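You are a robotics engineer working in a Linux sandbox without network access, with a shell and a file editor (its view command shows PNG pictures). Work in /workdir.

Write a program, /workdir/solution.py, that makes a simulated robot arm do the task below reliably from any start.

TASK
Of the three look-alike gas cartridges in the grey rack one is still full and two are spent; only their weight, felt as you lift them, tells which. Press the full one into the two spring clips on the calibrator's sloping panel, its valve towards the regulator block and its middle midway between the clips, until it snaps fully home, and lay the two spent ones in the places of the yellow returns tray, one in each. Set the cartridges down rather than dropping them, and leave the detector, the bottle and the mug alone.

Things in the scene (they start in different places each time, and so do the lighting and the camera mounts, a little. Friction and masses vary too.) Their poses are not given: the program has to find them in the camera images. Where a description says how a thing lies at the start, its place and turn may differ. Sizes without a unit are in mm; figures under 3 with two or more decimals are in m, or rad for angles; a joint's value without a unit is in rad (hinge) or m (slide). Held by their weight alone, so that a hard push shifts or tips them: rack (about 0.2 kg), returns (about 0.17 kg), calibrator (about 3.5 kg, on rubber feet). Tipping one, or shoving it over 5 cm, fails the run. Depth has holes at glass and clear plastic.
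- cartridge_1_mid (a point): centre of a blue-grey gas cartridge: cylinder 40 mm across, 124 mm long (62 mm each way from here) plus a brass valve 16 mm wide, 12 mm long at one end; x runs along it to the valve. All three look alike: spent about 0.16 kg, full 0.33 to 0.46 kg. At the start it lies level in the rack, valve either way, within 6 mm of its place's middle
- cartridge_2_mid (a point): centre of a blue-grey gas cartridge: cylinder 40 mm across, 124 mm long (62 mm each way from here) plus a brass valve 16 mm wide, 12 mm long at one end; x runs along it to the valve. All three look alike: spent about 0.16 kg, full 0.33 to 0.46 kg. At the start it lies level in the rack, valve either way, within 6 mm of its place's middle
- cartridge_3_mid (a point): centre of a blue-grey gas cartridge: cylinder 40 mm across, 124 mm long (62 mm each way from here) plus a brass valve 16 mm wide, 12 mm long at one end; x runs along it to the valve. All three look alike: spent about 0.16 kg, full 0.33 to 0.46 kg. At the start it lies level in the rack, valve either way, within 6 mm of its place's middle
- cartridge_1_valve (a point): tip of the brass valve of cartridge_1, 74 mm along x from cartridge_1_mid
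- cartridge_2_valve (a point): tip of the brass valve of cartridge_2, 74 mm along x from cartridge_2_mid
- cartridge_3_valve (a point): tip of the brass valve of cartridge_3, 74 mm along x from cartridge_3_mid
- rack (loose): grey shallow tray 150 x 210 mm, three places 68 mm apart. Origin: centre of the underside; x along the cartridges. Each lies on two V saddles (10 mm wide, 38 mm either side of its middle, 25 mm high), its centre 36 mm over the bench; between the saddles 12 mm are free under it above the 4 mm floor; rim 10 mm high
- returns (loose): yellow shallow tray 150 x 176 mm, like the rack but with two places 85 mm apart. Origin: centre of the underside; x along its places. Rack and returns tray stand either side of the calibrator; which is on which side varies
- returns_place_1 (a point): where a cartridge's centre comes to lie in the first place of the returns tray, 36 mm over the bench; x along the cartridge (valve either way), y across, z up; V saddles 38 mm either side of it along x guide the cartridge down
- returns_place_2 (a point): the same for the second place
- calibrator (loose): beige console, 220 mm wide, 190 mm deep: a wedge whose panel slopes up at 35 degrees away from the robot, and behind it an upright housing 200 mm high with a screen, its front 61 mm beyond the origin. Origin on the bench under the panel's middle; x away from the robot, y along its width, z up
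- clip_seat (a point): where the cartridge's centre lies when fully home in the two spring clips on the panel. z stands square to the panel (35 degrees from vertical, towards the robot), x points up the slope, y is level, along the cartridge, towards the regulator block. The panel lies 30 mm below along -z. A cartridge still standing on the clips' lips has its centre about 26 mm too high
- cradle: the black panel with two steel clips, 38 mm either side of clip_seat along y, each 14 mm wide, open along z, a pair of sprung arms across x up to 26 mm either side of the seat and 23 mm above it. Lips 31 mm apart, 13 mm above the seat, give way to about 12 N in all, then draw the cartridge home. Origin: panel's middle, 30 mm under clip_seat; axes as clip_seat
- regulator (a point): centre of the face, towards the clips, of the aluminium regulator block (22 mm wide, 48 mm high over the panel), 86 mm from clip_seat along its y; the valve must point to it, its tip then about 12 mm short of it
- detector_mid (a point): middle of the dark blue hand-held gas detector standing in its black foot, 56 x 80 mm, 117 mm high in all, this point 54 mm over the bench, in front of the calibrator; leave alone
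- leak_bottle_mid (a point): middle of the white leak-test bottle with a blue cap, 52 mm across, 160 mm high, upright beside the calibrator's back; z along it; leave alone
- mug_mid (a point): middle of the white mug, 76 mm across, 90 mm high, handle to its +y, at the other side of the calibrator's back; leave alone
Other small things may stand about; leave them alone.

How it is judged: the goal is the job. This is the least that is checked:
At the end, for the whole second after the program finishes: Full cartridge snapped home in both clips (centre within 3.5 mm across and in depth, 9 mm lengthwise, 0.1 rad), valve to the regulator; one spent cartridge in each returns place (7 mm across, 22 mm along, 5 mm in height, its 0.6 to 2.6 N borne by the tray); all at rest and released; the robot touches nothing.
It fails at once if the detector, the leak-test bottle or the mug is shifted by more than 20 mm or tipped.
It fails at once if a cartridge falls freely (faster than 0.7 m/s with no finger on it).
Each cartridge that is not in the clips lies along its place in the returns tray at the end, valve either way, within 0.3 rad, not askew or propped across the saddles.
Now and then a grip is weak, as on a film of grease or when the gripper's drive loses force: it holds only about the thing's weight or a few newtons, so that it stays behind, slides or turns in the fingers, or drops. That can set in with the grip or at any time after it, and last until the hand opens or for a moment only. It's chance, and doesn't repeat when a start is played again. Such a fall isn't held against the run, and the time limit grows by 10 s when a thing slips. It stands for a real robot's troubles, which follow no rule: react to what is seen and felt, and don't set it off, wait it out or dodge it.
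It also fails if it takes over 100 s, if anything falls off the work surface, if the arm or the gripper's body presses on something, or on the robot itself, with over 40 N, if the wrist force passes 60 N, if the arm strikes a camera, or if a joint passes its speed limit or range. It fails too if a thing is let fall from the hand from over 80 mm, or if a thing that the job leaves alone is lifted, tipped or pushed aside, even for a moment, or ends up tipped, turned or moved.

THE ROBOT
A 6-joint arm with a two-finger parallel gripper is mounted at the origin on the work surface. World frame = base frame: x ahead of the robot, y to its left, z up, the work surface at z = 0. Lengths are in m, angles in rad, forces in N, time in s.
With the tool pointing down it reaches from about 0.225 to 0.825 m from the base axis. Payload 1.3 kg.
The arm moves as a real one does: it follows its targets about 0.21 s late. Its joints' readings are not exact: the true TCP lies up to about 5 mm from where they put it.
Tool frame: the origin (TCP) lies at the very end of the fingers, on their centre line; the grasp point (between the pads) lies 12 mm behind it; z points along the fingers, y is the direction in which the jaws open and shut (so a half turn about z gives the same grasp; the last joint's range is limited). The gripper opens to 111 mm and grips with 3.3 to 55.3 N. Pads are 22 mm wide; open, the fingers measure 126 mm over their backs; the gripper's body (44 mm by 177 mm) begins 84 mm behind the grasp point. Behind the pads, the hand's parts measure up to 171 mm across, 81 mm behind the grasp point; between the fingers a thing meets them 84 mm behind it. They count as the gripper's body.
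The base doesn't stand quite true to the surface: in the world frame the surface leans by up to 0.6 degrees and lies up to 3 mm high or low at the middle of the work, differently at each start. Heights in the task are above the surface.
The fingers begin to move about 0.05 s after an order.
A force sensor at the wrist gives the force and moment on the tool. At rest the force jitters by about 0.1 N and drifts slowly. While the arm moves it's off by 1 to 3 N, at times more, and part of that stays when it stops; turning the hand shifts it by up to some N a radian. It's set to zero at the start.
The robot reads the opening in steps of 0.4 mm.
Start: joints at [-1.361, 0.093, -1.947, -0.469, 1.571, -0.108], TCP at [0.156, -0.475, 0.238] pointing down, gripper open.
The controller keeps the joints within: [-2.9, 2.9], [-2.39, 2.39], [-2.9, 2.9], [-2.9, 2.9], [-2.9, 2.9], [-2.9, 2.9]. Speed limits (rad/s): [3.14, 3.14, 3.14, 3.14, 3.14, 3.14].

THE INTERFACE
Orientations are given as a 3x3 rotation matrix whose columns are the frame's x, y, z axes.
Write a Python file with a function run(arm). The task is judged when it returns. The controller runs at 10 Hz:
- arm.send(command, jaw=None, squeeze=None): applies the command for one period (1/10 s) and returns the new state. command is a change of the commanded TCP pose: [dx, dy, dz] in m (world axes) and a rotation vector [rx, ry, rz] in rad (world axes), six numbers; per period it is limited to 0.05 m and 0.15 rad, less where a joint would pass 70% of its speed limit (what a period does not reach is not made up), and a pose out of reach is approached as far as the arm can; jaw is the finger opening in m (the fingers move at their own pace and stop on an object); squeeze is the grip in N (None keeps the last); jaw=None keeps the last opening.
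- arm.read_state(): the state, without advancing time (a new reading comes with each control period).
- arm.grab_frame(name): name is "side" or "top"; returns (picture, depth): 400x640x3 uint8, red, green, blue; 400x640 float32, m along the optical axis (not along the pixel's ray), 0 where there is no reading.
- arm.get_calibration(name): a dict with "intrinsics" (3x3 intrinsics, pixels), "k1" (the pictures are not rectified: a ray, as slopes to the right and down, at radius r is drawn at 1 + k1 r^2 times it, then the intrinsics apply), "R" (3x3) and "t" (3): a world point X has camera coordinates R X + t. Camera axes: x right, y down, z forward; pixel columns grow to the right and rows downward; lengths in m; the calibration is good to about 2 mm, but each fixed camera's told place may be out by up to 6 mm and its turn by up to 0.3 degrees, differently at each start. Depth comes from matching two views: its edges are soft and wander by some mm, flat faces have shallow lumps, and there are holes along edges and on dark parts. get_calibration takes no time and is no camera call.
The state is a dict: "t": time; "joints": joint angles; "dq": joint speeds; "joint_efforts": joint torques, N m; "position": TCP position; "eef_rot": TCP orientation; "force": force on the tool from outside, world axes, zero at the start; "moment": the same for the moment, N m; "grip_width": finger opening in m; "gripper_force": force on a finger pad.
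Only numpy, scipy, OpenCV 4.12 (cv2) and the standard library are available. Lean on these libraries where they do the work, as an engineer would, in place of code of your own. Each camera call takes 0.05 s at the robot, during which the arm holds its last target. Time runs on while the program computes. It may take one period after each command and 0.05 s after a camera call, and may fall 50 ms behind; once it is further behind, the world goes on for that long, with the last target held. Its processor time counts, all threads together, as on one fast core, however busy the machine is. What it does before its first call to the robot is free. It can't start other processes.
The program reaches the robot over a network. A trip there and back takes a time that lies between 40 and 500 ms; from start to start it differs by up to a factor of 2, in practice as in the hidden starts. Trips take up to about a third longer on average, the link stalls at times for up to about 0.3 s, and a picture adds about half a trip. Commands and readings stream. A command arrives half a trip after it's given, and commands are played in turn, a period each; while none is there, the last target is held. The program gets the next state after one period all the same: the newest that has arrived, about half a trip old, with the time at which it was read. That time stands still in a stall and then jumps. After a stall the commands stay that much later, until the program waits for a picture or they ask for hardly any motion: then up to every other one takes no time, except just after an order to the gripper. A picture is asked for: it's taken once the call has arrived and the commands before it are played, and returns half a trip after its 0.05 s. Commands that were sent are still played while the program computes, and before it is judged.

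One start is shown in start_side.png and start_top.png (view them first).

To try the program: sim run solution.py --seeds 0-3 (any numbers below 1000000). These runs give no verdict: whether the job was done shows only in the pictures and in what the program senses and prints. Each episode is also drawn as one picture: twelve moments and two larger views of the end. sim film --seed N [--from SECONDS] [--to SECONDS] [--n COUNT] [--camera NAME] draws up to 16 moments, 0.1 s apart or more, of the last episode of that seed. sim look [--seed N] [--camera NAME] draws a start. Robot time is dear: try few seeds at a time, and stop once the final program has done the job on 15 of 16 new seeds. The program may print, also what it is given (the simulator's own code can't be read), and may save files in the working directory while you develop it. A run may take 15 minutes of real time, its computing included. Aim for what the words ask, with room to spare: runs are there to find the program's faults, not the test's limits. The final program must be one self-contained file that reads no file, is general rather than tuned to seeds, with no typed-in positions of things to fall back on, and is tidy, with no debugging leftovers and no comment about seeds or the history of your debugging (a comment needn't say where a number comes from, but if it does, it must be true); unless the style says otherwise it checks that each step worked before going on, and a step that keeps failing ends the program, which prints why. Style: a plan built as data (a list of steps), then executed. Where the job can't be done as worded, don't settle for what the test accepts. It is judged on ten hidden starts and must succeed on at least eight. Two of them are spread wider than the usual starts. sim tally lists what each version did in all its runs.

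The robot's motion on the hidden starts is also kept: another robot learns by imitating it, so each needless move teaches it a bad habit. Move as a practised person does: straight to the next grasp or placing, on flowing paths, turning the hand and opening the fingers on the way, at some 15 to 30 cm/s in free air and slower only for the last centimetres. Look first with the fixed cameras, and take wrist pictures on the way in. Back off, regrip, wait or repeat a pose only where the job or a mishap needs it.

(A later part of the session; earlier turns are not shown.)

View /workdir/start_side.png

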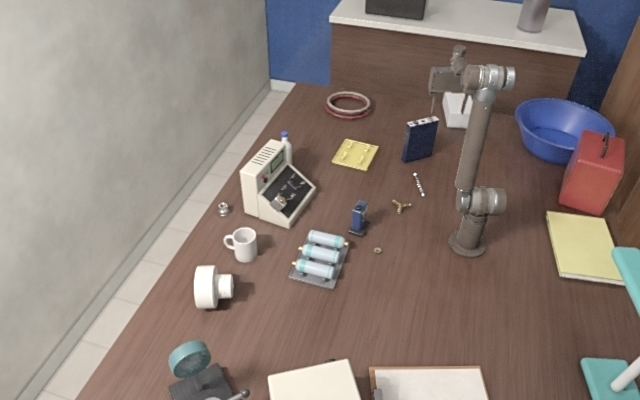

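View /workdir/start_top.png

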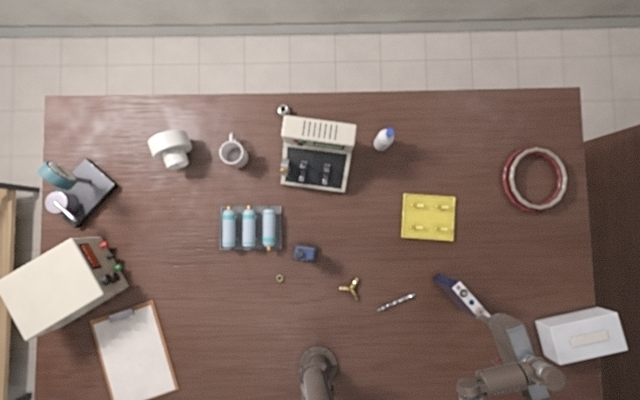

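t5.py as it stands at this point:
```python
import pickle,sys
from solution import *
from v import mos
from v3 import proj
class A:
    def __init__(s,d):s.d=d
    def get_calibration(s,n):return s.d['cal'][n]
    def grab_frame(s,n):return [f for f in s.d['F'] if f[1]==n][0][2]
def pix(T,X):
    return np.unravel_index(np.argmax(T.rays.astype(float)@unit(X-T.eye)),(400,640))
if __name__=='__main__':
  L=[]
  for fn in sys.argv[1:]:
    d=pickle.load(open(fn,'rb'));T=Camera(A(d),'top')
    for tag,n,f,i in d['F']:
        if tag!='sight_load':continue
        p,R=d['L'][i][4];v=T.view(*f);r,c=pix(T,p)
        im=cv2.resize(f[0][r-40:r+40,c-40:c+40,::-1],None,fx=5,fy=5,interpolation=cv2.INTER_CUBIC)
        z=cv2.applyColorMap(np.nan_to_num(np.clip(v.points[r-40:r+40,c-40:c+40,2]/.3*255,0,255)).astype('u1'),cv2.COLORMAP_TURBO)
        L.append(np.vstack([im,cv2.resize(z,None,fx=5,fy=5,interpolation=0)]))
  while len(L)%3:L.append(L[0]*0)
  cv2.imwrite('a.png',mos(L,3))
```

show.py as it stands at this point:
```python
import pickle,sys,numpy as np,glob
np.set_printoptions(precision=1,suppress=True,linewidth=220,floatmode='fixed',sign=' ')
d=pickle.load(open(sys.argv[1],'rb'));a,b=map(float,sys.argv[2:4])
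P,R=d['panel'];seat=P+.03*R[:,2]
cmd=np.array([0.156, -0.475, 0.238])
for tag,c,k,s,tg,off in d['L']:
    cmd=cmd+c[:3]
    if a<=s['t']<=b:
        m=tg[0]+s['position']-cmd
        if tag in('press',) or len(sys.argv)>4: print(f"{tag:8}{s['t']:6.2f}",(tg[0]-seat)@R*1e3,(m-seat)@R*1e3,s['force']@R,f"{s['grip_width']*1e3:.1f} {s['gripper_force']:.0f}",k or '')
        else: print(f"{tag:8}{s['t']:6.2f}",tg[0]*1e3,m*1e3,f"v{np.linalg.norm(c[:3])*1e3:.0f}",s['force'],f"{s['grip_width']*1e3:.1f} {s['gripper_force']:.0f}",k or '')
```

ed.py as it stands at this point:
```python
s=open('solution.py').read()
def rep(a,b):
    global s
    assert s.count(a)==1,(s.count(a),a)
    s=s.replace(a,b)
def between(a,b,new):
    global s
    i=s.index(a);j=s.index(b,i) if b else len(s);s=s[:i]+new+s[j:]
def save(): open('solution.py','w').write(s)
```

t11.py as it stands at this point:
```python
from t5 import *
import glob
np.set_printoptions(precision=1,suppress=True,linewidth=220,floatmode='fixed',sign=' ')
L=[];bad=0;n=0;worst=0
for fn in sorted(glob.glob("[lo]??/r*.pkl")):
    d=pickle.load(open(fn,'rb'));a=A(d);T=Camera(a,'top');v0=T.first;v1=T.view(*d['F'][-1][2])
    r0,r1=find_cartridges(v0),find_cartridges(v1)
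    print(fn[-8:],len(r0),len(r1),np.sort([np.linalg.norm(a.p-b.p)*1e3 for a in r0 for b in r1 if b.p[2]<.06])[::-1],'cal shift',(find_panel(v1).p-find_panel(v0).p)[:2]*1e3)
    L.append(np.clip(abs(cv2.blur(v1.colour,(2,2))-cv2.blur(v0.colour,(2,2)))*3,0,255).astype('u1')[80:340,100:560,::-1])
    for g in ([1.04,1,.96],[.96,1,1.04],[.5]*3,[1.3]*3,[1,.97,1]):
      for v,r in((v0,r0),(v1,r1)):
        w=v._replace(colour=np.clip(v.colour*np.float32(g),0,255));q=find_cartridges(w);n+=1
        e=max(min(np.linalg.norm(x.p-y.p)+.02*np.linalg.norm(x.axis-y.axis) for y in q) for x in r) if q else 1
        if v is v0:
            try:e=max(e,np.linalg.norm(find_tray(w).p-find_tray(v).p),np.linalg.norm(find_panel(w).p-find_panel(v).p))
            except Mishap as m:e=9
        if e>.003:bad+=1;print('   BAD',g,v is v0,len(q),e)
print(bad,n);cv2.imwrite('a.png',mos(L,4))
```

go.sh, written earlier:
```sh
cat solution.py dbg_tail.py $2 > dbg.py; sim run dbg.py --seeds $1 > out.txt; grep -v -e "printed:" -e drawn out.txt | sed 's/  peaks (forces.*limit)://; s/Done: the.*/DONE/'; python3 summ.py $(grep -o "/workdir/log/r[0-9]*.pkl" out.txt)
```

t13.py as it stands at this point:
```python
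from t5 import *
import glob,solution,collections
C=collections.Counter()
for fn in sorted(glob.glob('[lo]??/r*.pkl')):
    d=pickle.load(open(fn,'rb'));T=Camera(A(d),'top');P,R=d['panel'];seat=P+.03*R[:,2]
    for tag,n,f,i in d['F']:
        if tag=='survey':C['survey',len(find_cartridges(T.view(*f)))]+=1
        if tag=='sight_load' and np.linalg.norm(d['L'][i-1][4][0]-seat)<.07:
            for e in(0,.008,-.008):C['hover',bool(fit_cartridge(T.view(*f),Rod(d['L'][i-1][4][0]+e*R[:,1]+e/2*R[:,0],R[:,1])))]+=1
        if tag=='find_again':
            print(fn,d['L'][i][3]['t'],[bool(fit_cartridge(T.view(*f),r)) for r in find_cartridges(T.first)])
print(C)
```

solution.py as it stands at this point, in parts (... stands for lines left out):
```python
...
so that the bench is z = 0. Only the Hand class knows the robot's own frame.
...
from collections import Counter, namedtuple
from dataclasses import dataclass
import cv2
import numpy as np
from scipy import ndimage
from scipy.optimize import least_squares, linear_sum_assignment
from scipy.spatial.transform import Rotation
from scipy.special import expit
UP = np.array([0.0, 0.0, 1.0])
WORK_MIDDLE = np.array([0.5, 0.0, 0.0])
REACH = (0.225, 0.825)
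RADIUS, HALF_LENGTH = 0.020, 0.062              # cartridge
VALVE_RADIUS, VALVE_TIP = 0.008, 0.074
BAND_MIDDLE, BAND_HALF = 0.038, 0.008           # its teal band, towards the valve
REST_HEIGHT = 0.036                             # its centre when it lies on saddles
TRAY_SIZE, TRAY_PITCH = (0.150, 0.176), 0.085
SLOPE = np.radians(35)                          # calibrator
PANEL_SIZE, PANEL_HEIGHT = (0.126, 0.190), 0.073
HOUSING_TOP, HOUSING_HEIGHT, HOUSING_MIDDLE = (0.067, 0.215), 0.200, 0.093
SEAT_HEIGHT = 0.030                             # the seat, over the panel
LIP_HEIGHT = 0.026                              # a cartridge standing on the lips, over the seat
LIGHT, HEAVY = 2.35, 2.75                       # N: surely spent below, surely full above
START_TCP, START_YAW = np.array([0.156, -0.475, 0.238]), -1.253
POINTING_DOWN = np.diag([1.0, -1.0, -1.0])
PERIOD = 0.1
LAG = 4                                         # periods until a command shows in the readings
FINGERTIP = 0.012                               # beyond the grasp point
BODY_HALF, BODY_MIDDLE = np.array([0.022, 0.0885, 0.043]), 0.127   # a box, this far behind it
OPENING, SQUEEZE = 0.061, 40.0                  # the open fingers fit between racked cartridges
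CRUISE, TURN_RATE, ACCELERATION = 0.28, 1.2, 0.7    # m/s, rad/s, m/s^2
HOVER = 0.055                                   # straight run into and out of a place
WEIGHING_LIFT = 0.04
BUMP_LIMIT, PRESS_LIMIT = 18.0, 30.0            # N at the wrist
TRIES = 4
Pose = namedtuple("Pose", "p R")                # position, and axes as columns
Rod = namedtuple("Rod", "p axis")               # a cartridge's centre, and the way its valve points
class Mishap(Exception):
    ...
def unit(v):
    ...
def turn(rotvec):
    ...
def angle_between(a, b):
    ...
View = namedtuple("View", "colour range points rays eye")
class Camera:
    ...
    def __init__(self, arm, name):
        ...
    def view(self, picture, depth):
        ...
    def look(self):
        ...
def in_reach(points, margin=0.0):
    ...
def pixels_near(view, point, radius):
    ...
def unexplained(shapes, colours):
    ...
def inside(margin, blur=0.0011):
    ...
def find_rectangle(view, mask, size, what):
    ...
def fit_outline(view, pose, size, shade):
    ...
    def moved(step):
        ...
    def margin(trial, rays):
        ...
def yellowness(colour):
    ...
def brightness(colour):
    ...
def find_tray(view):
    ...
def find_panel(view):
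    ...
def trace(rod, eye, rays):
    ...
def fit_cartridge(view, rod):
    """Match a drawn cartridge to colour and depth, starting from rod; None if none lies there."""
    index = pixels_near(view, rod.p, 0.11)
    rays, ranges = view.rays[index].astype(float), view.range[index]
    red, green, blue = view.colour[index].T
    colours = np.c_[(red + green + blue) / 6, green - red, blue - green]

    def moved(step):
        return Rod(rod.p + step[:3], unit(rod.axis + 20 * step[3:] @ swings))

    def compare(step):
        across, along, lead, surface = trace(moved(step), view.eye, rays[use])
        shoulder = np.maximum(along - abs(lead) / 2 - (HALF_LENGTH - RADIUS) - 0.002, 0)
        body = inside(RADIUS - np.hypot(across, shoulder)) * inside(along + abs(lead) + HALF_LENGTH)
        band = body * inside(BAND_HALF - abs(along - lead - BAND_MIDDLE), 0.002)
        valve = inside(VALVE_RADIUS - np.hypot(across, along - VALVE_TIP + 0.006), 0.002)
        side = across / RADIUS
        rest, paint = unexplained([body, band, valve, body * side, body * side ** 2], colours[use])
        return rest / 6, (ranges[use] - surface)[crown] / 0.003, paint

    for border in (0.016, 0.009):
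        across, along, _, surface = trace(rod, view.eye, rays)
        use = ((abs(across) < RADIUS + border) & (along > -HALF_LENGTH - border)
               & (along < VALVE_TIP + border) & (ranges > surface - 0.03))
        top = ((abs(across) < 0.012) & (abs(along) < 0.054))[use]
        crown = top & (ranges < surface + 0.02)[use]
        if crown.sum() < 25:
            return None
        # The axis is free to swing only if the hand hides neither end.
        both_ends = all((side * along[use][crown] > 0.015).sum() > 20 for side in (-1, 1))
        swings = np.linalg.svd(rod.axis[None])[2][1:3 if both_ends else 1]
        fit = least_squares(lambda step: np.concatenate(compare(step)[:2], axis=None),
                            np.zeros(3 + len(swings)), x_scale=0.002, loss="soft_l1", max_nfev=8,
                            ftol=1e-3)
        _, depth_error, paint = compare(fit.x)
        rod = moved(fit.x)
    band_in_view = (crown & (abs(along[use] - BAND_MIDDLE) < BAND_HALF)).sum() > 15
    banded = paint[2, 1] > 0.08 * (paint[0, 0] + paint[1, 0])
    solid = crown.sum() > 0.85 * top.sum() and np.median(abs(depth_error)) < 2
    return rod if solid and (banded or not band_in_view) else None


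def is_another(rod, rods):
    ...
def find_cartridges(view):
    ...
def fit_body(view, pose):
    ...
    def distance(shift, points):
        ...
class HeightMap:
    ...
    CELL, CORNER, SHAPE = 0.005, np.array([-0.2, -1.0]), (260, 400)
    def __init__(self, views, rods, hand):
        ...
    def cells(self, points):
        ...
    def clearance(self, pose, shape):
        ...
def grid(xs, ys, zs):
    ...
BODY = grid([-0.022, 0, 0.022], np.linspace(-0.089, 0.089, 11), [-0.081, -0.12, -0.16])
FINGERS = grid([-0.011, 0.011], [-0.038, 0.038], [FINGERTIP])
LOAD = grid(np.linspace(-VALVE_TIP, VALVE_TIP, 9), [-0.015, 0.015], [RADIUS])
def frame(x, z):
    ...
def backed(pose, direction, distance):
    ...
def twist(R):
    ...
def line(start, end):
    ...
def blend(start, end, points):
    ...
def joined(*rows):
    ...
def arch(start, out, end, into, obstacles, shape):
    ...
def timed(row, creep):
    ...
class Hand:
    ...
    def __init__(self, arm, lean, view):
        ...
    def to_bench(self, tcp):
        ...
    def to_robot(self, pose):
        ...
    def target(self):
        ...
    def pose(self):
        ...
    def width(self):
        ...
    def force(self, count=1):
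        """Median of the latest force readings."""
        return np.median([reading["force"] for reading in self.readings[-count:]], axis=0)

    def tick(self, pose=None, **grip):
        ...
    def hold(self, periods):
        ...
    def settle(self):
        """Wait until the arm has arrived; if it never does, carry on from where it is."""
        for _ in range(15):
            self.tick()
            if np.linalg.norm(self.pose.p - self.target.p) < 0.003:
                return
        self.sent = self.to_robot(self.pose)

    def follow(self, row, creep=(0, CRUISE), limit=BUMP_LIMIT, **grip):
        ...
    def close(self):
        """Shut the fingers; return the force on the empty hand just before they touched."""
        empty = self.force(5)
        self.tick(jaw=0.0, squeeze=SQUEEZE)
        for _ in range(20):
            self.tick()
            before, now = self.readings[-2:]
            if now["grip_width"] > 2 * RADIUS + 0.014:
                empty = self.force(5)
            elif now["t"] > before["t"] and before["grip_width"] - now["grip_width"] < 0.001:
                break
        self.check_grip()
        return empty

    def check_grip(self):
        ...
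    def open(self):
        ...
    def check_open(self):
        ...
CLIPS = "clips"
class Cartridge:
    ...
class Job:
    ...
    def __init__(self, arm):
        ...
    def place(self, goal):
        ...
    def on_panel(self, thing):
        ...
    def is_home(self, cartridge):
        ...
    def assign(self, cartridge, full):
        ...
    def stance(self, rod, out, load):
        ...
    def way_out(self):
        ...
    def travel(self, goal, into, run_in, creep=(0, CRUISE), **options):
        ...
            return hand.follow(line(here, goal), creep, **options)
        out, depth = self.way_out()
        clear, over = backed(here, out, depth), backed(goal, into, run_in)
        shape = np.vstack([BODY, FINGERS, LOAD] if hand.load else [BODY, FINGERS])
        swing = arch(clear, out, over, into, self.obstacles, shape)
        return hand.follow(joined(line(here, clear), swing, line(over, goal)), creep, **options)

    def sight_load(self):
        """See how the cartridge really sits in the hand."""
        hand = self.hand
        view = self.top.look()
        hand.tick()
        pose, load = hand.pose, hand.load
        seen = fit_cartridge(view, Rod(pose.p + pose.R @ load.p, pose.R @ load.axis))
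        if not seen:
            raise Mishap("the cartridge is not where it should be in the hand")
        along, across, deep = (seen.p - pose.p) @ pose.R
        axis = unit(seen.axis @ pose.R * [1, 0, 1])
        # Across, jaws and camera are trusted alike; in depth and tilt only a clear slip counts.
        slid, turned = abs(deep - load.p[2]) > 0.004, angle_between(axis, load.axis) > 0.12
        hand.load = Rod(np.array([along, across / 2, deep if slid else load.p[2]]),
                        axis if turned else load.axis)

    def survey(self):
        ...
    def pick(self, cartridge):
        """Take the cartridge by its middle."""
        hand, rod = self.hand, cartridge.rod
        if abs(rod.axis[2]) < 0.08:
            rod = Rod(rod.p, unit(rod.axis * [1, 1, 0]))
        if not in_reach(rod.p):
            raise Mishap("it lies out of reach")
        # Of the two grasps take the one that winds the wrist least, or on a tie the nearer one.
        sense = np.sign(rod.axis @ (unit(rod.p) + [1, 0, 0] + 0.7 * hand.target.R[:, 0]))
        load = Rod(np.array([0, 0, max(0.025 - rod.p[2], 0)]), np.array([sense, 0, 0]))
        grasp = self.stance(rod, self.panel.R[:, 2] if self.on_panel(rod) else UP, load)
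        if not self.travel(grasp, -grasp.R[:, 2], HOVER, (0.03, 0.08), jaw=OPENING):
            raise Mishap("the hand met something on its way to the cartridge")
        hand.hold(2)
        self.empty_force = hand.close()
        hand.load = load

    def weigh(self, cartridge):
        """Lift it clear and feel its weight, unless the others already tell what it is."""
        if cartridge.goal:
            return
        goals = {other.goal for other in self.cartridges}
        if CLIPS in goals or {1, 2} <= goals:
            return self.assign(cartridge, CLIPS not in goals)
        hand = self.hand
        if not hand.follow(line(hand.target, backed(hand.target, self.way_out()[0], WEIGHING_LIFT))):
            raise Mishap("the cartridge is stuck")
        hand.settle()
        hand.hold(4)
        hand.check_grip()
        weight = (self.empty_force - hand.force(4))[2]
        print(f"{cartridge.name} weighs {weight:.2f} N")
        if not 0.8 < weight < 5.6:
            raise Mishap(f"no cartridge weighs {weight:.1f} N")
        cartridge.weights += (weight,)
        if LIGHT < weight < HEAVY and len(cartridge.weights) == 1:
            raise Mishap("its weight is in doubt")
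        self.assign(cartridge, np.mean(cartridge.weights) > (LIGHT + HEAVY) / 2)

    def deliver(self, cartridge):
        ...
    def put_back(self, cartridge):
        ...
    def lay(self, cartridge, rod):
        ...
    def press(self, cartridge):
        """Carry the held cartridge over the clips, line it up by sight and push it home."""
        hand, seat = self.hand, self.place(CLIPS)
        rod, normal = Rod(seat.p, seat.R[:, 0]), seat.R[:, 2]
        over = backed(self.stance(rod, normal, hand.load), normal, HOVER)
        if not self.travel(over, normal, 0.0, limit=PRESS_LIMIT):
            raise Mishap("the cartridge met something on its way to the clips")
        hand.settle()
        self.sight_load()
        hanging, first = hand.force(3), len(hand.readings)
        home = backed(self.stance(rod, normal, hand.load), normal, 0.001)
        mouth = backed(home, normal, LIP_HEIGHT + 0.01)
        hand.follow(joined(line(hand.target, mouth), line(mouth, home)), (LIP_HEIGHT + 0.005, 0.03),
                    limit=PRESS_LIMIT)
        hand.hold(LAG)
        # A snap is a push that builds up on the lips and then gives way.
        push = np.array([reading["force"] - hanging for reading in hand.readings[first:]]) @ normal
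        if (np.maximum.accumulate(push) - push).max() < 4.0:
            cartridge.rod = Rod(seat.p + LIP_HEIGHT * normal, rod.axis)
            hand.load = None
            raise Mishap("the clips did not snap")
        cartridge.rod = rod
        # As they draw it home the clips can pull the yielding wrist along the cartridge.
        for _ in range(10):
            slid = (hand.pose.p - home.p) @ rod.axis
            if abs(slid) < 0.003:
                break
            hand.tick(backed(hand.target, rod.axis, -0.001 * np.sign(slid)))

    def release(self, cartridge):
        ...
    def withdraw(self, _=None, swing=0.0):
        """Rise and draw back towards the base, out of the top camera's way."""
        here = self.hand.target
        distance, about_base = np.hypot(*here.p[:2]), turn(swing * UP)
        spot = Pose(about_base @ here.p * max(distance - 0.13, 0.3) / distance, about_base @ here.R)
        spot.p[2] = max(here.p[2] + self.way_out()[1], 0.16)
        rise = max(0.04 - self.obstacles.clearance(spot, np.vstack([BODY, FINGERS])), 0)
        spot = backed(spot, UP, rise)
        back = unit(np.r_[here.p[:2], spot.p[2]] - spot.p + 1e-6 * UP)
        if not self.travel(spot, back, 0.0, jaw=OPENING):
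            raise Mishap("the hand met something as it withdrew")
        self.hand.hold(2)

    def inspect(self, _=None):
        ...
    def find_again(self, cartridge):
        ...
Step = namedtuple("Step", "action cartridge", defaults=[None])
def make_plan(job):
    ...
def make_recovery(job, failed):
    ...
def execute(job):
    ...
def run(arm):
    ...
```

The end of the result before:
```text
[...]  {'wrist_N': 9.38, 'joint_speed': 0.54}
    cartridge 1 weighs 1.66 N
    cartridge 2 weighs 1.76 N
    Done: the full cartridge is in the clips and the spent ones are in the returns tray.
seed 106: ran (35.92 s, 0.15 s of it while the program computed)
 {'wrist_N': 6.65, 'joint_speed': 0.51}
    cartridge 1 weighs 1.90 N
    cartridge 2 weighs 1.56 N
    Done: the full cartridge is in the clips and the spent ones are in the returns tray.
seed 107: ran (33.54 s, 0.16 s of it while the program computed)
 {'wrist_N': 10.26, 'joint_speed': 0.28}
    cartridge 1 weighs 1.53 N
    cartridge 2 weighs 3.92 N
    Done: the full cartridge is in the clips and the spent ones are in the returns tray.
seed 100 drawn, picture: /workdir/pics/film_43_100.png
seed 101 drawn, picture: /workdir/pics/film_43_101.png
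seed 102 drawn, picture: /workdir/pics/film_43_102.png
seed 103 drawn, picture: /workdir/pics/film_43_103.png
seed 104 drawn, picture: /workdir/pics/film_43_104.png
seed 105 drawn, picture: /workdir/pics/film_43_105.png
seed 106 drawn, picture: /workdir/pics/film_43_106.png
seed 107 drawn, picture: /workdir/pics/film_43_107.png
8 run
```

```bash
cd /workdir; sed 's/^    return rod if solid and/    DBG.append((int(crown.sum()),int(top.sum()),round(float(paint[2,1]\/(paint[0,0]+paint[1,0])),2),round(float(np.median(abs(depth_error))),2),(rod.p*1e3).round().tolist()))\n&/' solution.py > sd.py; echo "DBG=[]" >> sd.py; cat > t14.py <<'E'
from t5 import *
import glob,sd
L=[];rat=[]
for fn in sorted(glob.glob('[lo]??/r*.pkl')):
    d=pickle.load(open(fn,'rb'));T=Camera(A(d),'top');P,R=d['panel'];seat=P+.03*R[:,2]
    for tag,n,f,i in d['F']:
        sd.DBG.clear();bad=False
        if tag=='survey':bad=len(sd.find_cartridges(T.view(*f)))<3
        if tag in('release','sight_load') and np.linalg.norm(d['L'][i-1][4][0]-seat)<.07:
            bad=not sd.fit_cartridge(T.view(*f),Rod(d['L'][i-1][4][0],R[:,1]));rat+=[round(x[0]/x[1],2) for x in sd.DBG]
        if bad:print(fn,tag,d['L'][i-1][3]['t'],sd.DBG);L.append(cv2.resize(f[0][110:290,180:460,::-1],None,fx=2.5,fy=2.5,interpolation=cv2.INTER_CUBIC))
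print(sorted(rat));cv2.imwrite('a.png',np.vstack(L))
E
python3 t14.py; bash go.sh 100-100;  python3 show.py $(grep -o "/workdir/log/r[0-9]*.pkl" out.txt) 4.2 7.2
```

View /workdir/a.png

```text
log/r220973806.pkl survey 11.25 [(244, 247, 0.41, 0.74, [415.0, 410.0, 37.0]), (246, 246, 0.4, 0.62, [411.0, 479.0, 35.0]), (73, 138, 0.28, 2.64, [403.0, 13.0, 46.0]), (39, 68, 0.41, 2.33, [432.0, -22.0, 26.0]), (135, 262, 0.05, 1.29, [248.0, -425.0, 168.0]), (184, 217, 0.68, 2.44, [303.0, 671.0, 58.0])]
[0.97, 0.98, 0.99, 0.99, 0.99, 0.99, 0.99, 0.99, 1.0, 1.0, 1.0, 1.0, 1.0, 1.0, 1.0, 1.0, 1.0, 1.0, 1.0, 1.0, 1.0, 1.0, 1.0, 1.0, 1.0, 1.0, 1.0, 1.0, 1.0, 1.0, 1.0, 1.0, 1.0, 1.0, 1.0, 1.0, 1.0, 1.0, 1.0, 1.0, 1.0, 1.0, 1.0, 1.0, 1.0, 1.0]
seed 100: ran (35.11 s, 0.12 s of it while the program computed)
 {'wrist_N': 7.67, 'joint_speed': 0.32}
    cartridge 1 weighs 1.39 N
    cartridge 2 weighs 3.61 N
      20.7 sight [-2.9  3.3  0. ] [-100.    0.    0.]
      33.5 cartridge 1 1 [ 0.8 -3.9 -0.9] [100.    0.5  -0.4]
      33.5 cartridge 2 clips [-3.2  1.2  0.5] [100.    0.7  -1.7]
      33.5 cartridge 3 2 [ 0.2 -3.8 -0.9] [100.   -0.1   0.2]
    DONE
    /workdir/log/r221296254.pkl
1 run
6254.pkl [-4.5 -0.9 F-0.6] (z30 +0.1 F4) [-0.7 -1.2 F-1.0] PRESS e[-0.4 -0.6  0.3] F[-2.5 -0.4 -0.7] pk8.1 lat-3.3 [+0.1 -1.2 F-0.9] (z32 +0.4 F4) weak []
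pick      4.21 [ 495.7  141.3   45.5] [ 499.2  147.8   82.1] v8 [ 0.4  0.9 -0.3] 60.9 0 
pick      4.31 [ 495.7  141.3   37.8] [ 499.5  148.0   68.1] v3 [ 0.6  0.8  0.3] 60.9 0 
pick      4.41 [ 495.7  141.3   34.4] [ 498.2  146.8   54.0] v0 [ 0.2  0.4 -0.6] 60.9 0 
pick      4.50 [ 495.7  141.3   34.4] [ 496.8  146.1   45.6] v0 [ 0.7  0.9 -0.9] 60.9 0 
pick      4.59 [ 495.7  141.3   34.4] [ 496.0  145.3   40.1] v0 [ 0.2  0.3 -1.3] 60.9 0 {'jaw': 0.0, 'squeeze': 40.0}
pick      4.68 [ 495.7  141.3   34.4] [ 496.0  144.0   37.4] v0 [ 0.4  0.5 -0.7] 60.9 0 
pick      4.80 [ 495.7  141.3   34.4] [ 496.1  142.7   36.0] v0 [ 0.3  0.7 -0.2] 49.8 0 
pick      4.88 [ 495.7  141.3   34.4] [ 496.1  142.4   35.6] v0 [ 0.1  0.8  0.1] 38.7 41 
pick      4.99 [ 495.7  141.3   34.4] [ 496.2  142.4   35.6] v0 [-0.7  0.8  1.1] 38.7 41 
weigh     5.11 [ 495.7  141.3   34.4] [ 496.2  142.4   32.4] v3 [-0.9  0.7  1.8] 38.7 41 
weigh     5.21 [ 495.7  141.3   37.7] [ 496.1  142.4   26.0] v10 [-1.0  0.9  2.4] 38.7 41 
weigh     5.30 [ 495.7  141.3   47.3] [ 496.0  142.3   21.2] v14 [-0.9  1.0  2.0] 38.7 41 
weigh     5.39 [ 495.7  141.3   61.6] [ 495.2  142.1   26.0] v10 [ 1.4  1.6  0.3] 38.7 41 
weigh     5.51 [ 495.7  141.3   71.2] [ 491.0  139.2   36.9] v3 [-0.5  0.5 -3.3] 38.7 41 
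weigh     5.59 [ 495.7  141.3   74.4] [ 491.6  137.5   49.6] v0 [ 0.2 -0.3 -2.0] 38.7 41 
weigh     5.70 [ 495.7  141.3   74.4] [ 492.7  137.2   60.6] v0 [ 0.4  0.2 -2.0] 38.7 41 
weigh     5.79 [ 495.7  141.3   74.4] [ 494.3  138.4   67.6] v0 [ 0.4  0.4 -1.7] 38.7 41 
weigh     5.90 [ 495.7  141.3   74.4] [ 494.9  139.5   71.5] v0 [ 0.6  0.5 -2.3] 38.7 41 
weigh     6.01 [ 495.7  141.3   74.4] [ 495.3  139.8   73.2] v0 [ 0.3  0.3 -2.0] 38.7 41 
weigh     6.11 [ 495.7  141.3   74.4] [ 495.7  139.8   73.9] v0 [ 0.3  0.3 -2.0] 38.7 41 
weigh     6.19 [ 495.7  141.3   74.4] [ 495.9  139.9   74.3] v0 [ 0.3  0.5 -2.1] 38.7 41 
weigh     6.31 [ 495.7  141.3   74.4] [ 496.1  140.1   74.6] v0 [ 0.3  0.5 -1.9] 38.7 41 
weigh     6.40 [ 495.7  141.3   74.4] [ 496.0  140.6   74.8] v0 [ 0.1  0.5 -2.1] 38.7 41 
lay       6.51 [ 495.7  141.3   74.4] [ 495.9  141.0   71.4] v3 [ 0.2  0.6 -2.0] 38.7 41 
lay       6.60 [ 495.7  141.3   77.9] [ 495.8  141.2   64.5] v10 [ 0.2  0.6 -2.0] 38.7 41 
lay       6.70 [ 495.7  141.3   88.3] [ 495.6  143.2   58.4] v17 [ 0.4  0.6 -2.2] 38.7 41 
lay       6.81 [ 495.6  139.4  105.3] [ 495.6  149.9   60.6] v20 [-0.2  0.3 -3.0] 38.7 41 
lay       6.91 [ 495.0  130.6  123.8] [ 496.0  158.1   69.9] v25 [-0.1  0.9 -2.9] 38.7 41 
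lay       6.99 [ 494.0  113.5  141.7] [ 496.1  164.2   84.0] v28 [ 0.9  0.6 -2.0] 38.7 41 
lay       7.08 [ 492.5   90.4  157.0] [ 495.5  163.4  102.4] v28 [ 0.8  0.7 -3.3] 38.7 41 
lay       7.20 [ 490.9   65.1  168.7] [ 495.3  149.3  124.9] v28 [ 0.1  1.5 -2.3] 38.7 41
```

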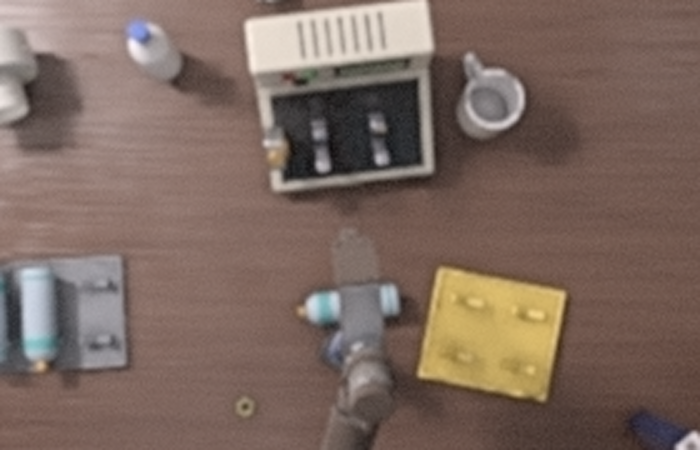

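```bash
cd /workdir; cat > t15.py <<'E'
from t5 import *
import glob,sd,collections
C=collections.Counter();W=[]
for fn in sorted(glob.glob('[lo]??/r*.pkl')):
    d=pickle.load(open(fn,'rb'));T=Camera(A(d),'top');P,R=d['panel'];seat=P+.03*R[:,2]
    for tag,n,f,i in d['F']:
        if tag=='sight_load' and np.linalg.norm(d['L'][i-1][4][0]-seat)<.07:
            v=T.view(*f);r0=sd.fit_cartridge(v,Rod(d['L'][i-1][4][0],R[:,1]))
            for e in([0,12,0],[0,-12,0],[6,0,0],[-6,0,0],[4,8,0],[-4,-8,0],[0,0,12],[0,0,-12]):
                sd.DBG.clear();r=sd.fit_cartridge(v,Rod(r0.p+R@e/1e3,R[:,1]));C[tuple(e),bool(r)]+=1
                if r:W.append(abs((r.p-r0.p)@R[:,1]))
                else:print(e,sd.DBG,(r0.p*1e3).round())
print(C,np.sort(W)[-8:])
E
python3 t15.py | tail -30
```

```text
[4, 8, 0] [(98, 119, 0.38, 0.79, [633.0, -5.0, 143.0])] [632.  -5. 143.]
Counter({((0, 12, 0), True): 24, ((0, -12, 0), True): 24, ((6, 0, 0), True): 24, ((-6, 0, 0), True): 24, ((-4, -8, 0), True): 24, ((0, 0, 12), True): 24, ((0, 0, -12), True): 24, ((4, 8, 0), True): 23, ((4, 8, 0), False): 1}) [0.    0.    0.    0.    0.    0.    0.    0.005]
```

```bash
cd /workdir; python3 - <<'E'
from ed import *
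rep("for border in (0.016, 0.009)","for border in (0.016, 0.012, 0.009)")
rep("        hand.hold(2)\n        self.empty_force","        hand.settle()\n        self.empty_force")
rep("self.target.p) < 0.003:\n                return\n","self.target.p) < 0.004:\n                return\n")
rep('''        """Median of the latest force readings."""
        return np.median([reading["force"] for reading in self.readings[-count:]], axis=0)''','''        """Median of the latest force readings; one repeated in a stall counts once."""
        distinct = {reading["t"]: reading["force"] for reading in self.readings[-count - 5:]}
        return np.median(list(distinct.values())[-count:], axis=0)''')
rep('''        empty = self.force(5)
        self.tick(jaw=0.0, squeeze=SQUEEZE)
        for _ in range(20):
            self.tick()
''','''        empty = self.force(4)
        for _ in range(20):
            self.tick(jaw=0.0, squeeze=SQUEEZE)
''')
rep("empty = self.force(5)","empty = self.force(4)")
rep('''        for _ in range(20):
            self.tick(jaw=0.0, squeeze=SQUEEZE)
            before, now = self.readings[-2:]
            if now["grip_width"] > 2 * RADIUS + 0.014:
                empty = self.force(4)
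            elif now["t"] > before["t"] and before["grip_width"] - now["grip_width"] < 0.001:
                break
''','''        self.tick(jaw=0.0, squeeze=SQUEEZE)
        for _ in range(20):
            before, now = self.readings[-2:]
            if now["grip_width"] > 2 * RADIUS + 0.012:
                empty = self.force(4)
            elif now["t"] > before["t"] and before["grip_width"] - now["grip_width"] < 0.001:
                break
            self.tick()
''')
save()
E
sed 's/^    return rod if solid and/    DBG.append(0)\n&/' solution.py > sd.py; echo "DBG=[]" >> sd.py; python3 t15.py | tail -3; OMP_NUM_THREADS=1 python3 t11.py 2>/dev/null| grep -e BAD -e "^[0-9]* [0-9]*$"; sim run solution.py --seeds 200-207 | sed 's/  peaks (forces.*limit)://;s/Done: the.*/DONE/' | grep -v printed:
```

```text
Counter({((0, 12, 0), True): 24, ((0, -12, 0), True): 24, ((6, 0, 0), True): 24, ((-6, 0, 0), True): 24, ((4, 8, 0), True): 24, ((-4, -8, 0), True): 24, ((0, 0, 12), True): 24, ((0, 0, -12), True): 24}) [0.    0.    0.    0.    0.    0.001 0.001 0.001]
0 230
seed 200: ran (35.46 s, 0.17 s of it while the program computed)
 {'wrist_N': 6.9, 'joint_speed': 0.51}
    cartridge 1 weighs 1.97 N
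    cartridge 2 weighs 4.33 N
    DONE
seed 201: ran (34.59 s, 0.17 s of it while the program computed)
 {'wrist_N': 14.75, 'joint_speed': 0.5}
    cartridge 1 weighs 3.98 N
    DONE
seed 202: ran (33.04 s, 0.14 s of it while the program computed)
 {'wrist_N': 7.86, 'joint_speed': 0.27}
    cartridge 1 weighs 1.75 N
    cartridge 2 weighs 4.05 N
    DONE
seed 203: ran (34.13 s, 0.17 s of it while the program computed)
 {'wrist_N': 9.72, 'joint_speed': 0.51}
    cartridge 1 weighs 3.81 N
    DONE
seed 204: ran (34.1 s, 0.15 s of it while the program computed)
 {'wrist_N': 6.59, 'joint_speed': 0.28}
    cartridge 1 weighs 1.82 N
    cartridge 2 weighs 4.18 N
    DONE
seed 205: ran (34.71 s, 0.15 s of it while the program computed)
 {'wrist_N': 8.03, 'joint_speed': 0.51}
    cartridge 1 weighs 3.82 N
    DONE
seed 206: ran (34.89 s, 0.12 s of it while the program computed)
 {'wrist_N': 7.2, 'joint_speed': 0.5}
    cartridge 1 weighs 1.73 N
    cartridge 2 weighs 4.16 N
    DONE
seed 207: ran (33.82 s, 0.17 s of it while the program computed)
 {'wrist_N': 6.73, 'joint_speed': 0.29}
    cartridge 1 weighs 1.57 N
    cartridge 2 weighs 4.41 N
    DONE
seed 200 drawn, picture: /workdir/pics/film_52_200.png
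seed 201 drawn, picture: /workdir/pics/film_52_201.png
seed 202 drawn, picture: /workdir/pics/film_52_202.png
seed 203 drawn, picture: /workdir/pics/film_52_203.png
seed 204 drawn, picture: /workdir/pics/film_52_204.png
seed 205 drawn, picture: /workdir/pics/film_52_205.png
seed 206 drawn, picture: /workdir/pics/film_52_206.png
seed 207 drawn, picture: /workdir/pics/film_52_207.png
8 run
```

```bash
cd /workdir; sim run solution.py --seeds 208-215 | sed 's/  peaks (forces.*limit)://;s/Done: the.*/DONE/' | grep -v -e printed: -e drawn; sim tally | tail -4; python3 - <<'E'
import cv2,glob,numpy as np
L=[]
for s in range(200,216):
    im=cv2.imread(sorted(glob.glob(f'pics/film_*_{s}.png'))[-1])[790:1010,110:500]
    im=cv2.resize(im,None,fx=1.28,fy=1.28,interpolation=cv2.INTER_CUBIC);cv2.putText(im,str(s),(4,18),0,.6,(0,255,255),2);L.append(im)
cv2.imwrite('a.png',np.vstack([np.hstack(L[i:i+4]) for i in range(0,16,4)]))
E
sed -n '/^# -* moving/,/^# -* the job/p' solution.py; awk 'length>105' solution.py
```

View /workdir/a.png

```text
seed 208: ran (32.97 s, 0.17 s of it while the program computed)
 {'wrist_N': 7.97, 'joint_speed': 0.26}
    cartridge 1 weighs 4.47 N
    DONE
seed 209: ran (32.78 s, 0.17 s of it while the program computed)
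 {'wrist_N': 6.58, 'joint_speed': 0.48}
    cartridge 1 weighs 3.46 N
    DONE
seed 210: ran (33.71 s, 0.15 s of it while the program computed)
 {'wrist_N': 10.62, 'joint_speed': 0.28}
    cartridge 1 weighs 4.22 N
    DONE
seed 211: ran (35.07 s, 0.17 s of it while the program computed)
 {'wrist_N': 6.75, 'joint_speed': 0.3}
    cartridge 1 weighs 1.67 N
    cartridge 2 weighs 1.52 N
    DONE
seed 212: ran (39.84 s, 0.13 s of it while the program computed)
 {'wrist_N': 8.71, 'joint_speed': 0.54}
    cartridge 1 weighs 1.50 N
    cartridge 2 weighs 1.88 N
    deliver cartridge 3: the cartridge slipped out of the fingers
    DONE
seed 213: ran (36.14 s, 0.17 s of it while the program computed)
 {'wrist_N': 7.03, 'joint_speed': 0.53}
    cartridge 1 weighs 1.65 N
    cartridge 2 weighs 1.78 N
    DONE
seed 214: ran (34.79 s, 0.15 s of it while the program computed)
 {'wrist_N': 8.81, 'joint_speed': 0.27}
    cartridge 1 weighs 1.69 N
    cartridge 2 weighs 1.73 N
    DONE
seed 215: ran (33.87 s, 0.17 s of it while the program computed)
 {'wrist_N': 10.89, 'joint_speed': 0.29}
    cartridge 1 weighs 2.04 N
    cartridge 2 weighs 4.38 N
    DONE
8 run
version 9, dbg.py: 1 runs, on seeds 14; peak wrist force 8 N, highest fall 49 mm, largest shift of a thing to be left alone 657 mm
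version 10, solution.py: 8 runs, on seeds 100-107; peak wrist force 10 N, highest fall 2 mm, largest shift of a thing to be left alone 659 mm
version 11, dbg.py: 1 runs, on seeds 100; peak wrist force 8 N, highest fall 2 mm, largest shift of a thing to be left alone 652 mm
version 12, solution.py as it stands: 16 runs, on seeds 200-215; peak wrist force 15 N, highest fall 2 mm, largest shift of a thing to be left alone 677 mm
# ---------------------------------------------------------------------------------------- moving

def grid(xs, ys, zs):
    return np.stack(np.meshgrid(xs, ys, zs), axis=-1).reshape(-1, 3)


# Points on the undersides of the hand and its load, in the hand's frame.
BODY = grid([-0.022, 0, 0.022], np.linspace(-0.089, 0.089, 11), [-0.081, -0.12, -0.16])
FINGERS = grid([-0.011, 0.011], [-0.038, 0.038], [FINGERTIP])
LOAD = grid(np.linspace(-VALVE_TIP, VALVE_TIP, 9), [-0.015, 0.015], [RADIUS])


def frame(x, z):
    """Axes with x as given and z as near to the given direction as it can be."""
    y = unit(np.cross(z, x))
    return np.column_stack([x, y, np.cross(x, y)])


def backed(pose, direction, distance):
    return Pose(pose.p + distance * direction, pose.R)


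def twist(R):
    """An orientation as a turn from pointing down; blending these never winds the wrist up."""
    return Rotation.from_matrix(R @ POINTING_DOWN).as_rotvec()


def line(start, end):
    return blend(start, end, np.linspace(start.p, end.p, 40))


def blend(start, end, points):
    """A row of poses along points that turns smoothly from start to end."""
    run = np.r_[0, np.cumsum(np.linalg.norm(np.diff(points, axis=0), axis=1) + 1e-9)]
    share = (1 - np.cos(np.pi * run / run[-1]))[:, None] / 2
    return Pose(points, turn((1 - share) * twist(start.R) + share * twist(end.R)) @ POINTING_DOWN)


def joined(*rows):
    return Pose(*(np.concatenate(parts) for parts in zip(*rows)))


def arch(start, out, end, into, obstacles, shape):
    """The lowest curve that leaves start along out, clears everything and arrives against into."""
    u = np.linspace(0, 1, 80)[:, None]
    span = np.linalg.norm(end.p - start.p)
    wanted = min(0.03, obstacles.clearance(start, shape), obstacles.clearance(end, shape)) - 0.004
    for level in min(start.p[2], end.p[2]) + np.arange(0.25 * span, 0.5, 0.015):
        first = start.p + out * max(level - start.p[2], 0.15 * span)
        second = end.p + into * max(level - end.p[2], 0.15 * span)
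        points = ((1 - u) ** 3 * start.p + 3 * u * (1 - u) ** 2 * first
                  + 3 * u ** 2 * (1 - u) * second + u ** 3 * end.p)
        radii = np.hypot(points[:, :1], points[:, 1:2])
        points[:, :2] *= np.maximum(min(REACH[0] + 0.02, radii[0, 0], radii[-1, 0]) / radii, 1)
        row = blend(start, end, points)
        if obstacles.clearance(row, shape).min() > wanted:
            return row
    raise Mishap("there is no clear way over the things on the bench")


def timed(row, creep):
    """One pose per period along a row; creep = (distance, speed) slows its last stretch."""
    steps = np.linalg.norm(np.diff(row.p, axis=0), axis=1)
    keep = np.r_[True, steps > 1e-7]
    points, twists, steps = row.p[keep], twist(row.R[keep]), steps[keep[1:]]
    if len(steps) < 2:
        return [Pose(row.p[-1], row.R[-1])]
    run = np.r_[0, np.cumsum(steps)]
    bend = np.linalg.norm(np.gradient(np.gradient(points, run, axis=0), run, axis=0), axis=1)
    spin = np.linalg.norm(np.gradient(twists, run, axis=0), axis=1)
    speed = np.minimum(np.sqrt(ACCELERATION / (bend + 1e-9)), TURN_RATE / (spin + 1e-9))
    speed = np.minimum(speed, np.where(run[-1] - run < creep[0], creep[1], CRUISE))
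    speed[[0, -1]] = 0
    gain = 2 * ACCELERATION * run
    squared = np.minimum(np.minimum.accumulate(speed ** 2 - gain) + gain,
                         np.minimum.accumulate((speed ** 2 + gain)[::-1])[::-1] - gain)
    speed = np.sqrt(np.maximum(squared, 0))
    times = np.r_[0, np.cumsum(2 * steps / (speed[:-1] + speed[1:]))]
    ticks = np.linspace(0, times[-1], int(np.ceil(times[-1] / PERIOD)) + 1)[1:]
    table = np.column_stack([np.interp(ticks, times, c) for c in np.c_[points, twists].T])
    return [Pose(r[:3], turn(r[3:]) @ POINTING_DOWN) for r in table]


class Hand:
    """The gripper, steered by its grasp point in the bench frame."""

    def __init__(self, arm, lean, view):
        self.arm = arm
        self.lean, self.offset = turn(lean), np.zeros(3)
        self.sent = Pose(START_TCP, turn(START_YAW * UP) @ POINTING_DOWN)
        self.readings = [arm.read_state()]
        self.load = None                        # the held cartridge, in the hand's frame
        shift = fit_body(view, self.pose)       # ties the camera's frame to the robot's
        if shift is None:
            print("The gripper cannot be made out; relying on the camera's calibration alone.")
        else:
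            self.offset = -shift

    def to_bench(self, tcp):
        grasp_point = tcp.p - FINGERTIP * tcp.R[:, 2]
        return Pose(self.lean.T @ (grasp_point - self.offset - WORK_MIDDLE) + WORK_MIDDLE,
                    self.lean.T @ tcp.R)

    def to_robot(self, pose):
        tcp = pose.p + FINGERTIP * pose.R[:, 2]
        return Pose(self.lean @ (tcp - WORK_MIDDLE) + WORK_MIDDLE + self.offset, self.lean @ pose.R)

    @property
    def target(self):
        return self.to_bench(self.sent)

    @property
    def pose(self):
        return self.to_bench(Pose(self.readings[-1]["position"], self.readings[-1]["eef_rot"]))

    @property
    def width(self):
        return self.readings[-1]["grip_width"]

    def force(self, count=1):
        """Median of the latest force readings; one repeated in a stall counts once."""
        distinct = {reading["t"]: reading["force"] for reading in self.readings[-count - 5:]}
        return np.median(list(distinct.values())[-count:], axis=0)

    def tick(self, pose=None, **grip):
        goal = self.to_robot(pose) if pose else self.sent
        change = Rotation.from_matrix(goal.R @ self.sent.R.T).as_rotvec()
        self.readings.append(self.arm.send(np.r_[goal.p - self.sent.p, change], **grip))
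        self.sent = goal
        if self.load and self.width < 2 * RADIUS - 0.008:
            self.load = None
            raise Mishap("the cartridge slipped out of the fingers")

    def hold(self, periods):
        for _ in range(periods):
            self.tick()

    def settle(self):
        """Wait until the arm has arrived; if it never does, carry on from where it is."""
        for _ in range(15):
            self.tick()
            if np.linalg.norm(self.pose.p - self.target.p) < 0.004:
                return
        self.sent = self.to_robot(self.pose)

    def follow(self, row, creep=(0, CRUISE), limit=BUMP_LIMIT, **grip):
        """Move along a row of poses; on meeting more than limit newtons give way and return False."""
        for pose in timed(row, creep):
            self.tick(pose, **grip)
            grip = {}
            if np.linalg.norm(self.force()) > limit:
                self.tick(self.pose)
                return False
        return True

    def close(self):
        """Shut the fingers; return the force on the empty hand just before they touched."""
        empty = self.force(4)
        self.tick(jaw=0.0, squeeze=SQUEEZE)
        for _ in range(20):
            before, now = self.readings[-2:]
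            if now["grip_width"] > 2 * RADIUS + 0.012:
                empty = self.force(4)
            elif now["t"] > before["t"] and before["grip_width"] - now["grip_width"] < 0.001:
                break
            self.tick()
        self.check_grip()
        return empty

    def check_grip(self):
        squeeze = self.readings[-1]["gripper_force"]
        if abs(self.width - 2 * RADIUS) > 0.005 or squeeze < SQUEEZE / 2:
            raise Mishap(f"no firm grip ({self.width * 1000:.0f} mm, {squeeze:.0f} N)")

    def open(self):
        self.load = None
        self.tick(jaw=OPENING)
        self.hold(2)

    def check_open(self):
        for _ in range(10):
            if self.width > 2 * RADIUS + 0.004:
                return
            self.tick()
        raise Mishap("the fingers do not open")


# --------------------------------------------------------------------------------------- the job
```

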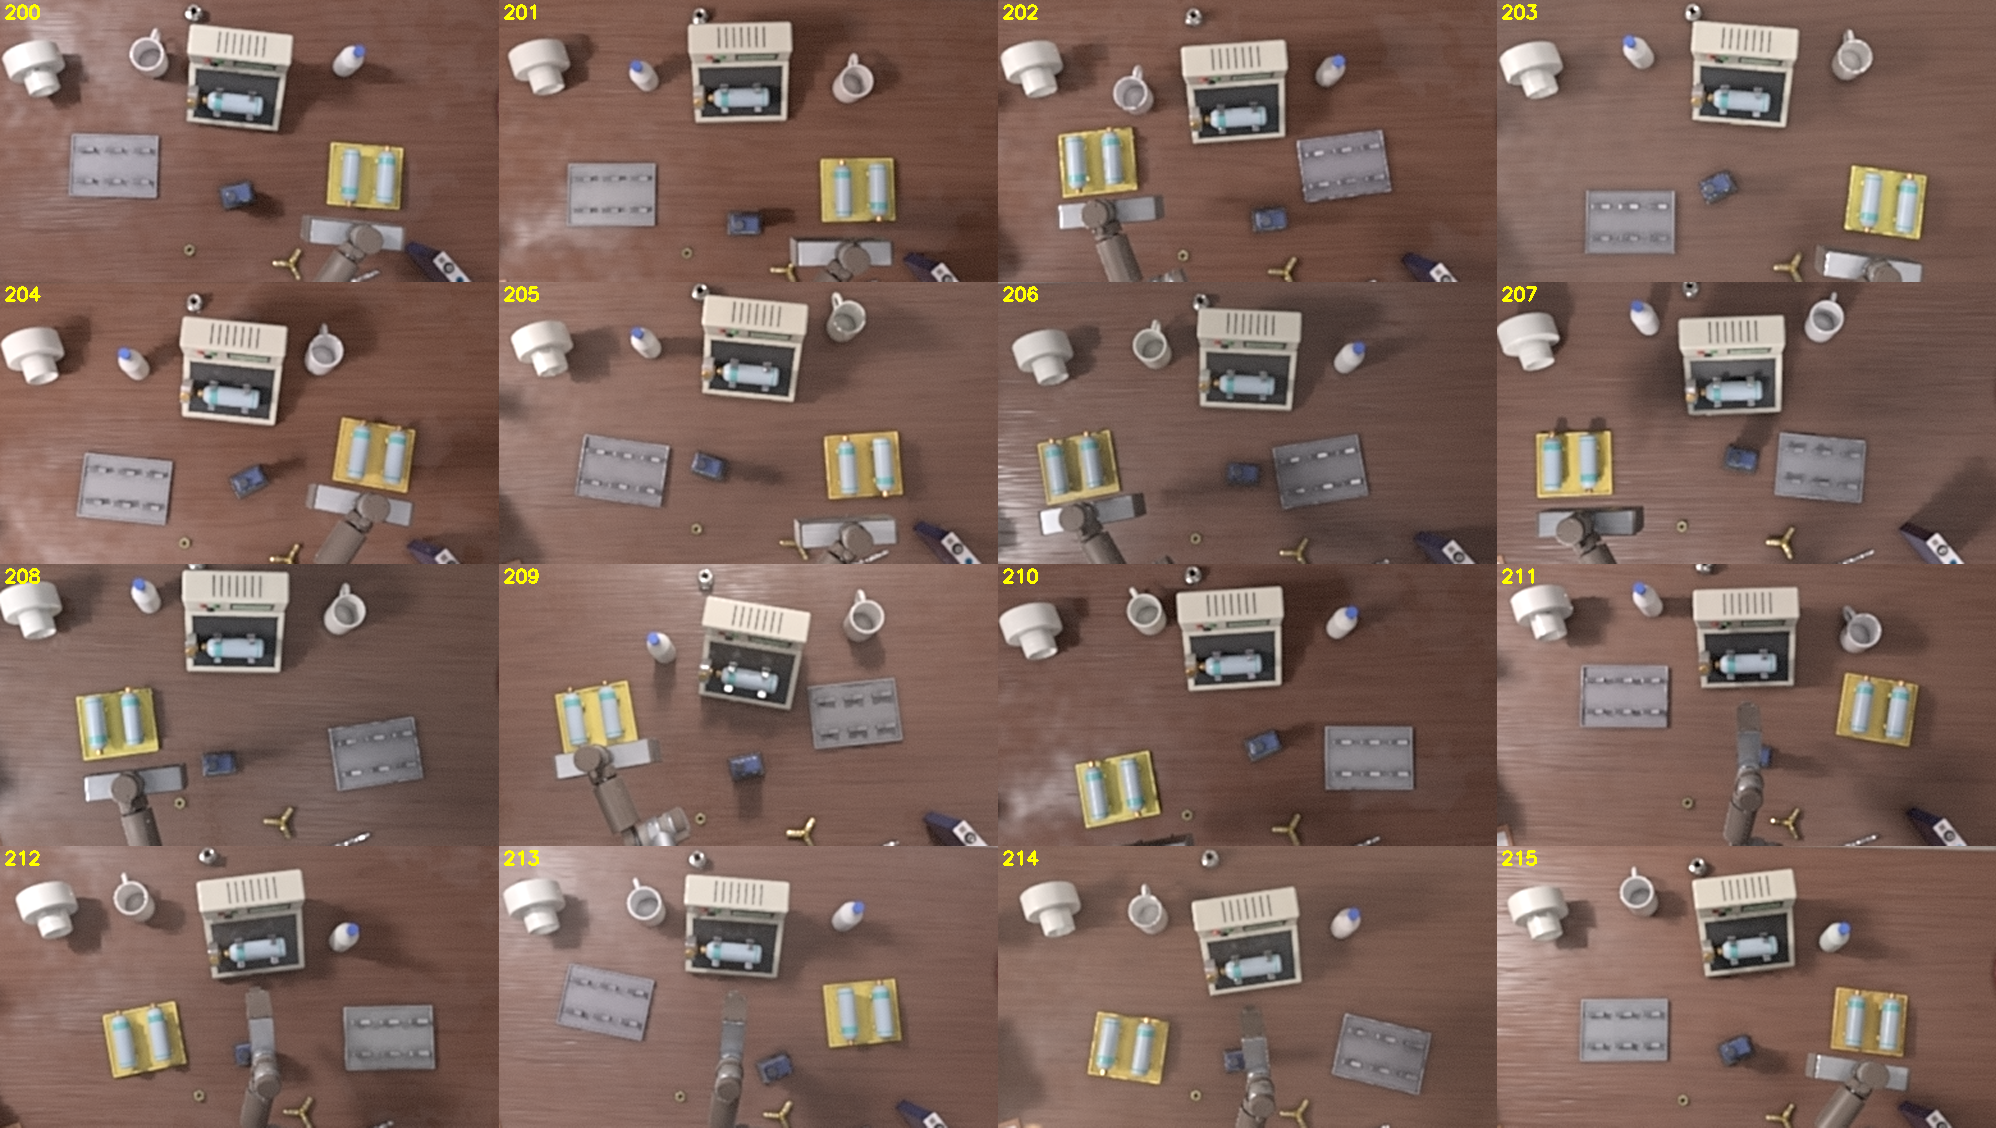

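```bash
cd /workdir; sim film --seed 212 --from 24.5 --to 34 --n 16 --camera side | tee o; cp $(grep -o "/workdir.*png" o) a.png; rm -rf o sd.py dbg.py probe.py p1.py __pycache__; grep -n -i -E "seed|debug|DBG|open\(.*['\"]" solution.py; wc -l solution.py
```

View /workdir/a.png

```text
picture: /workdir/pics/part_2_212.png
852 solution.py
```

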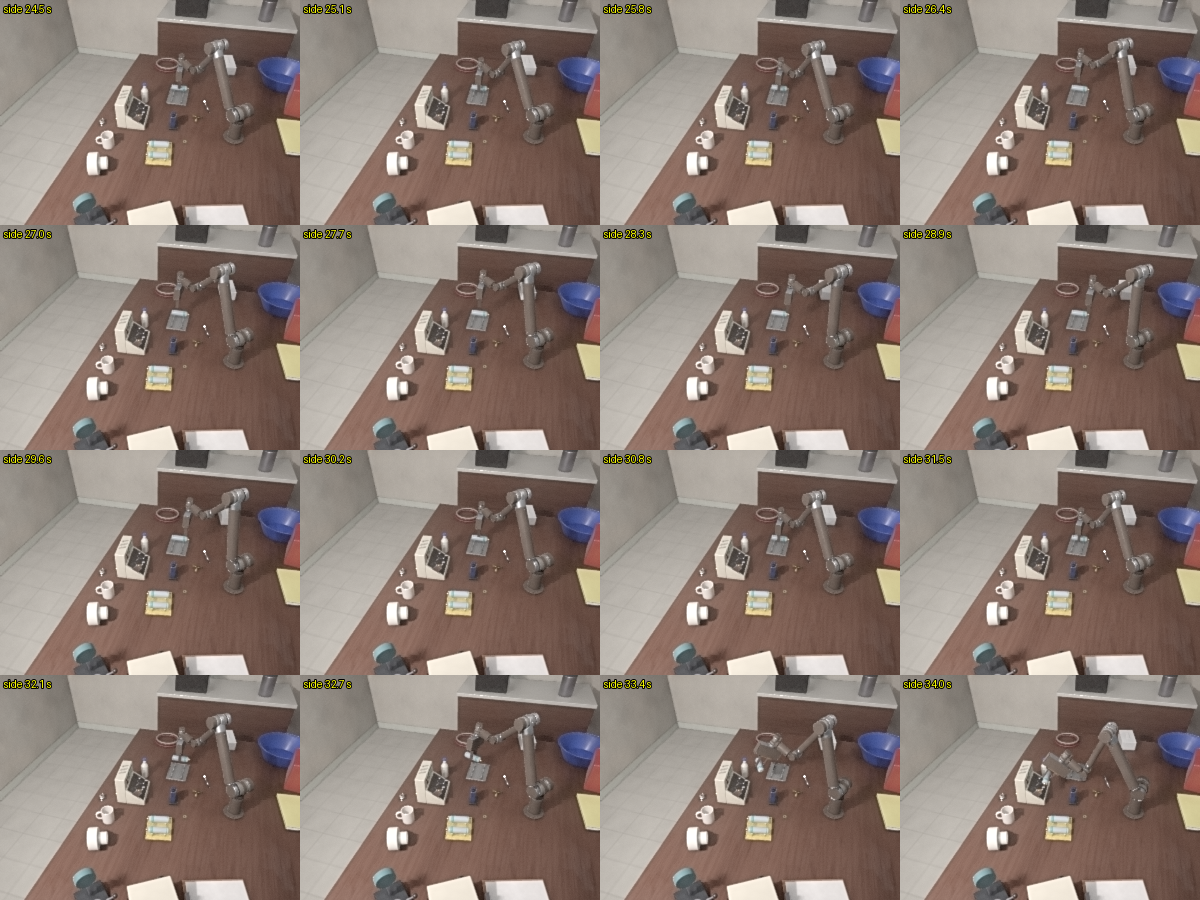

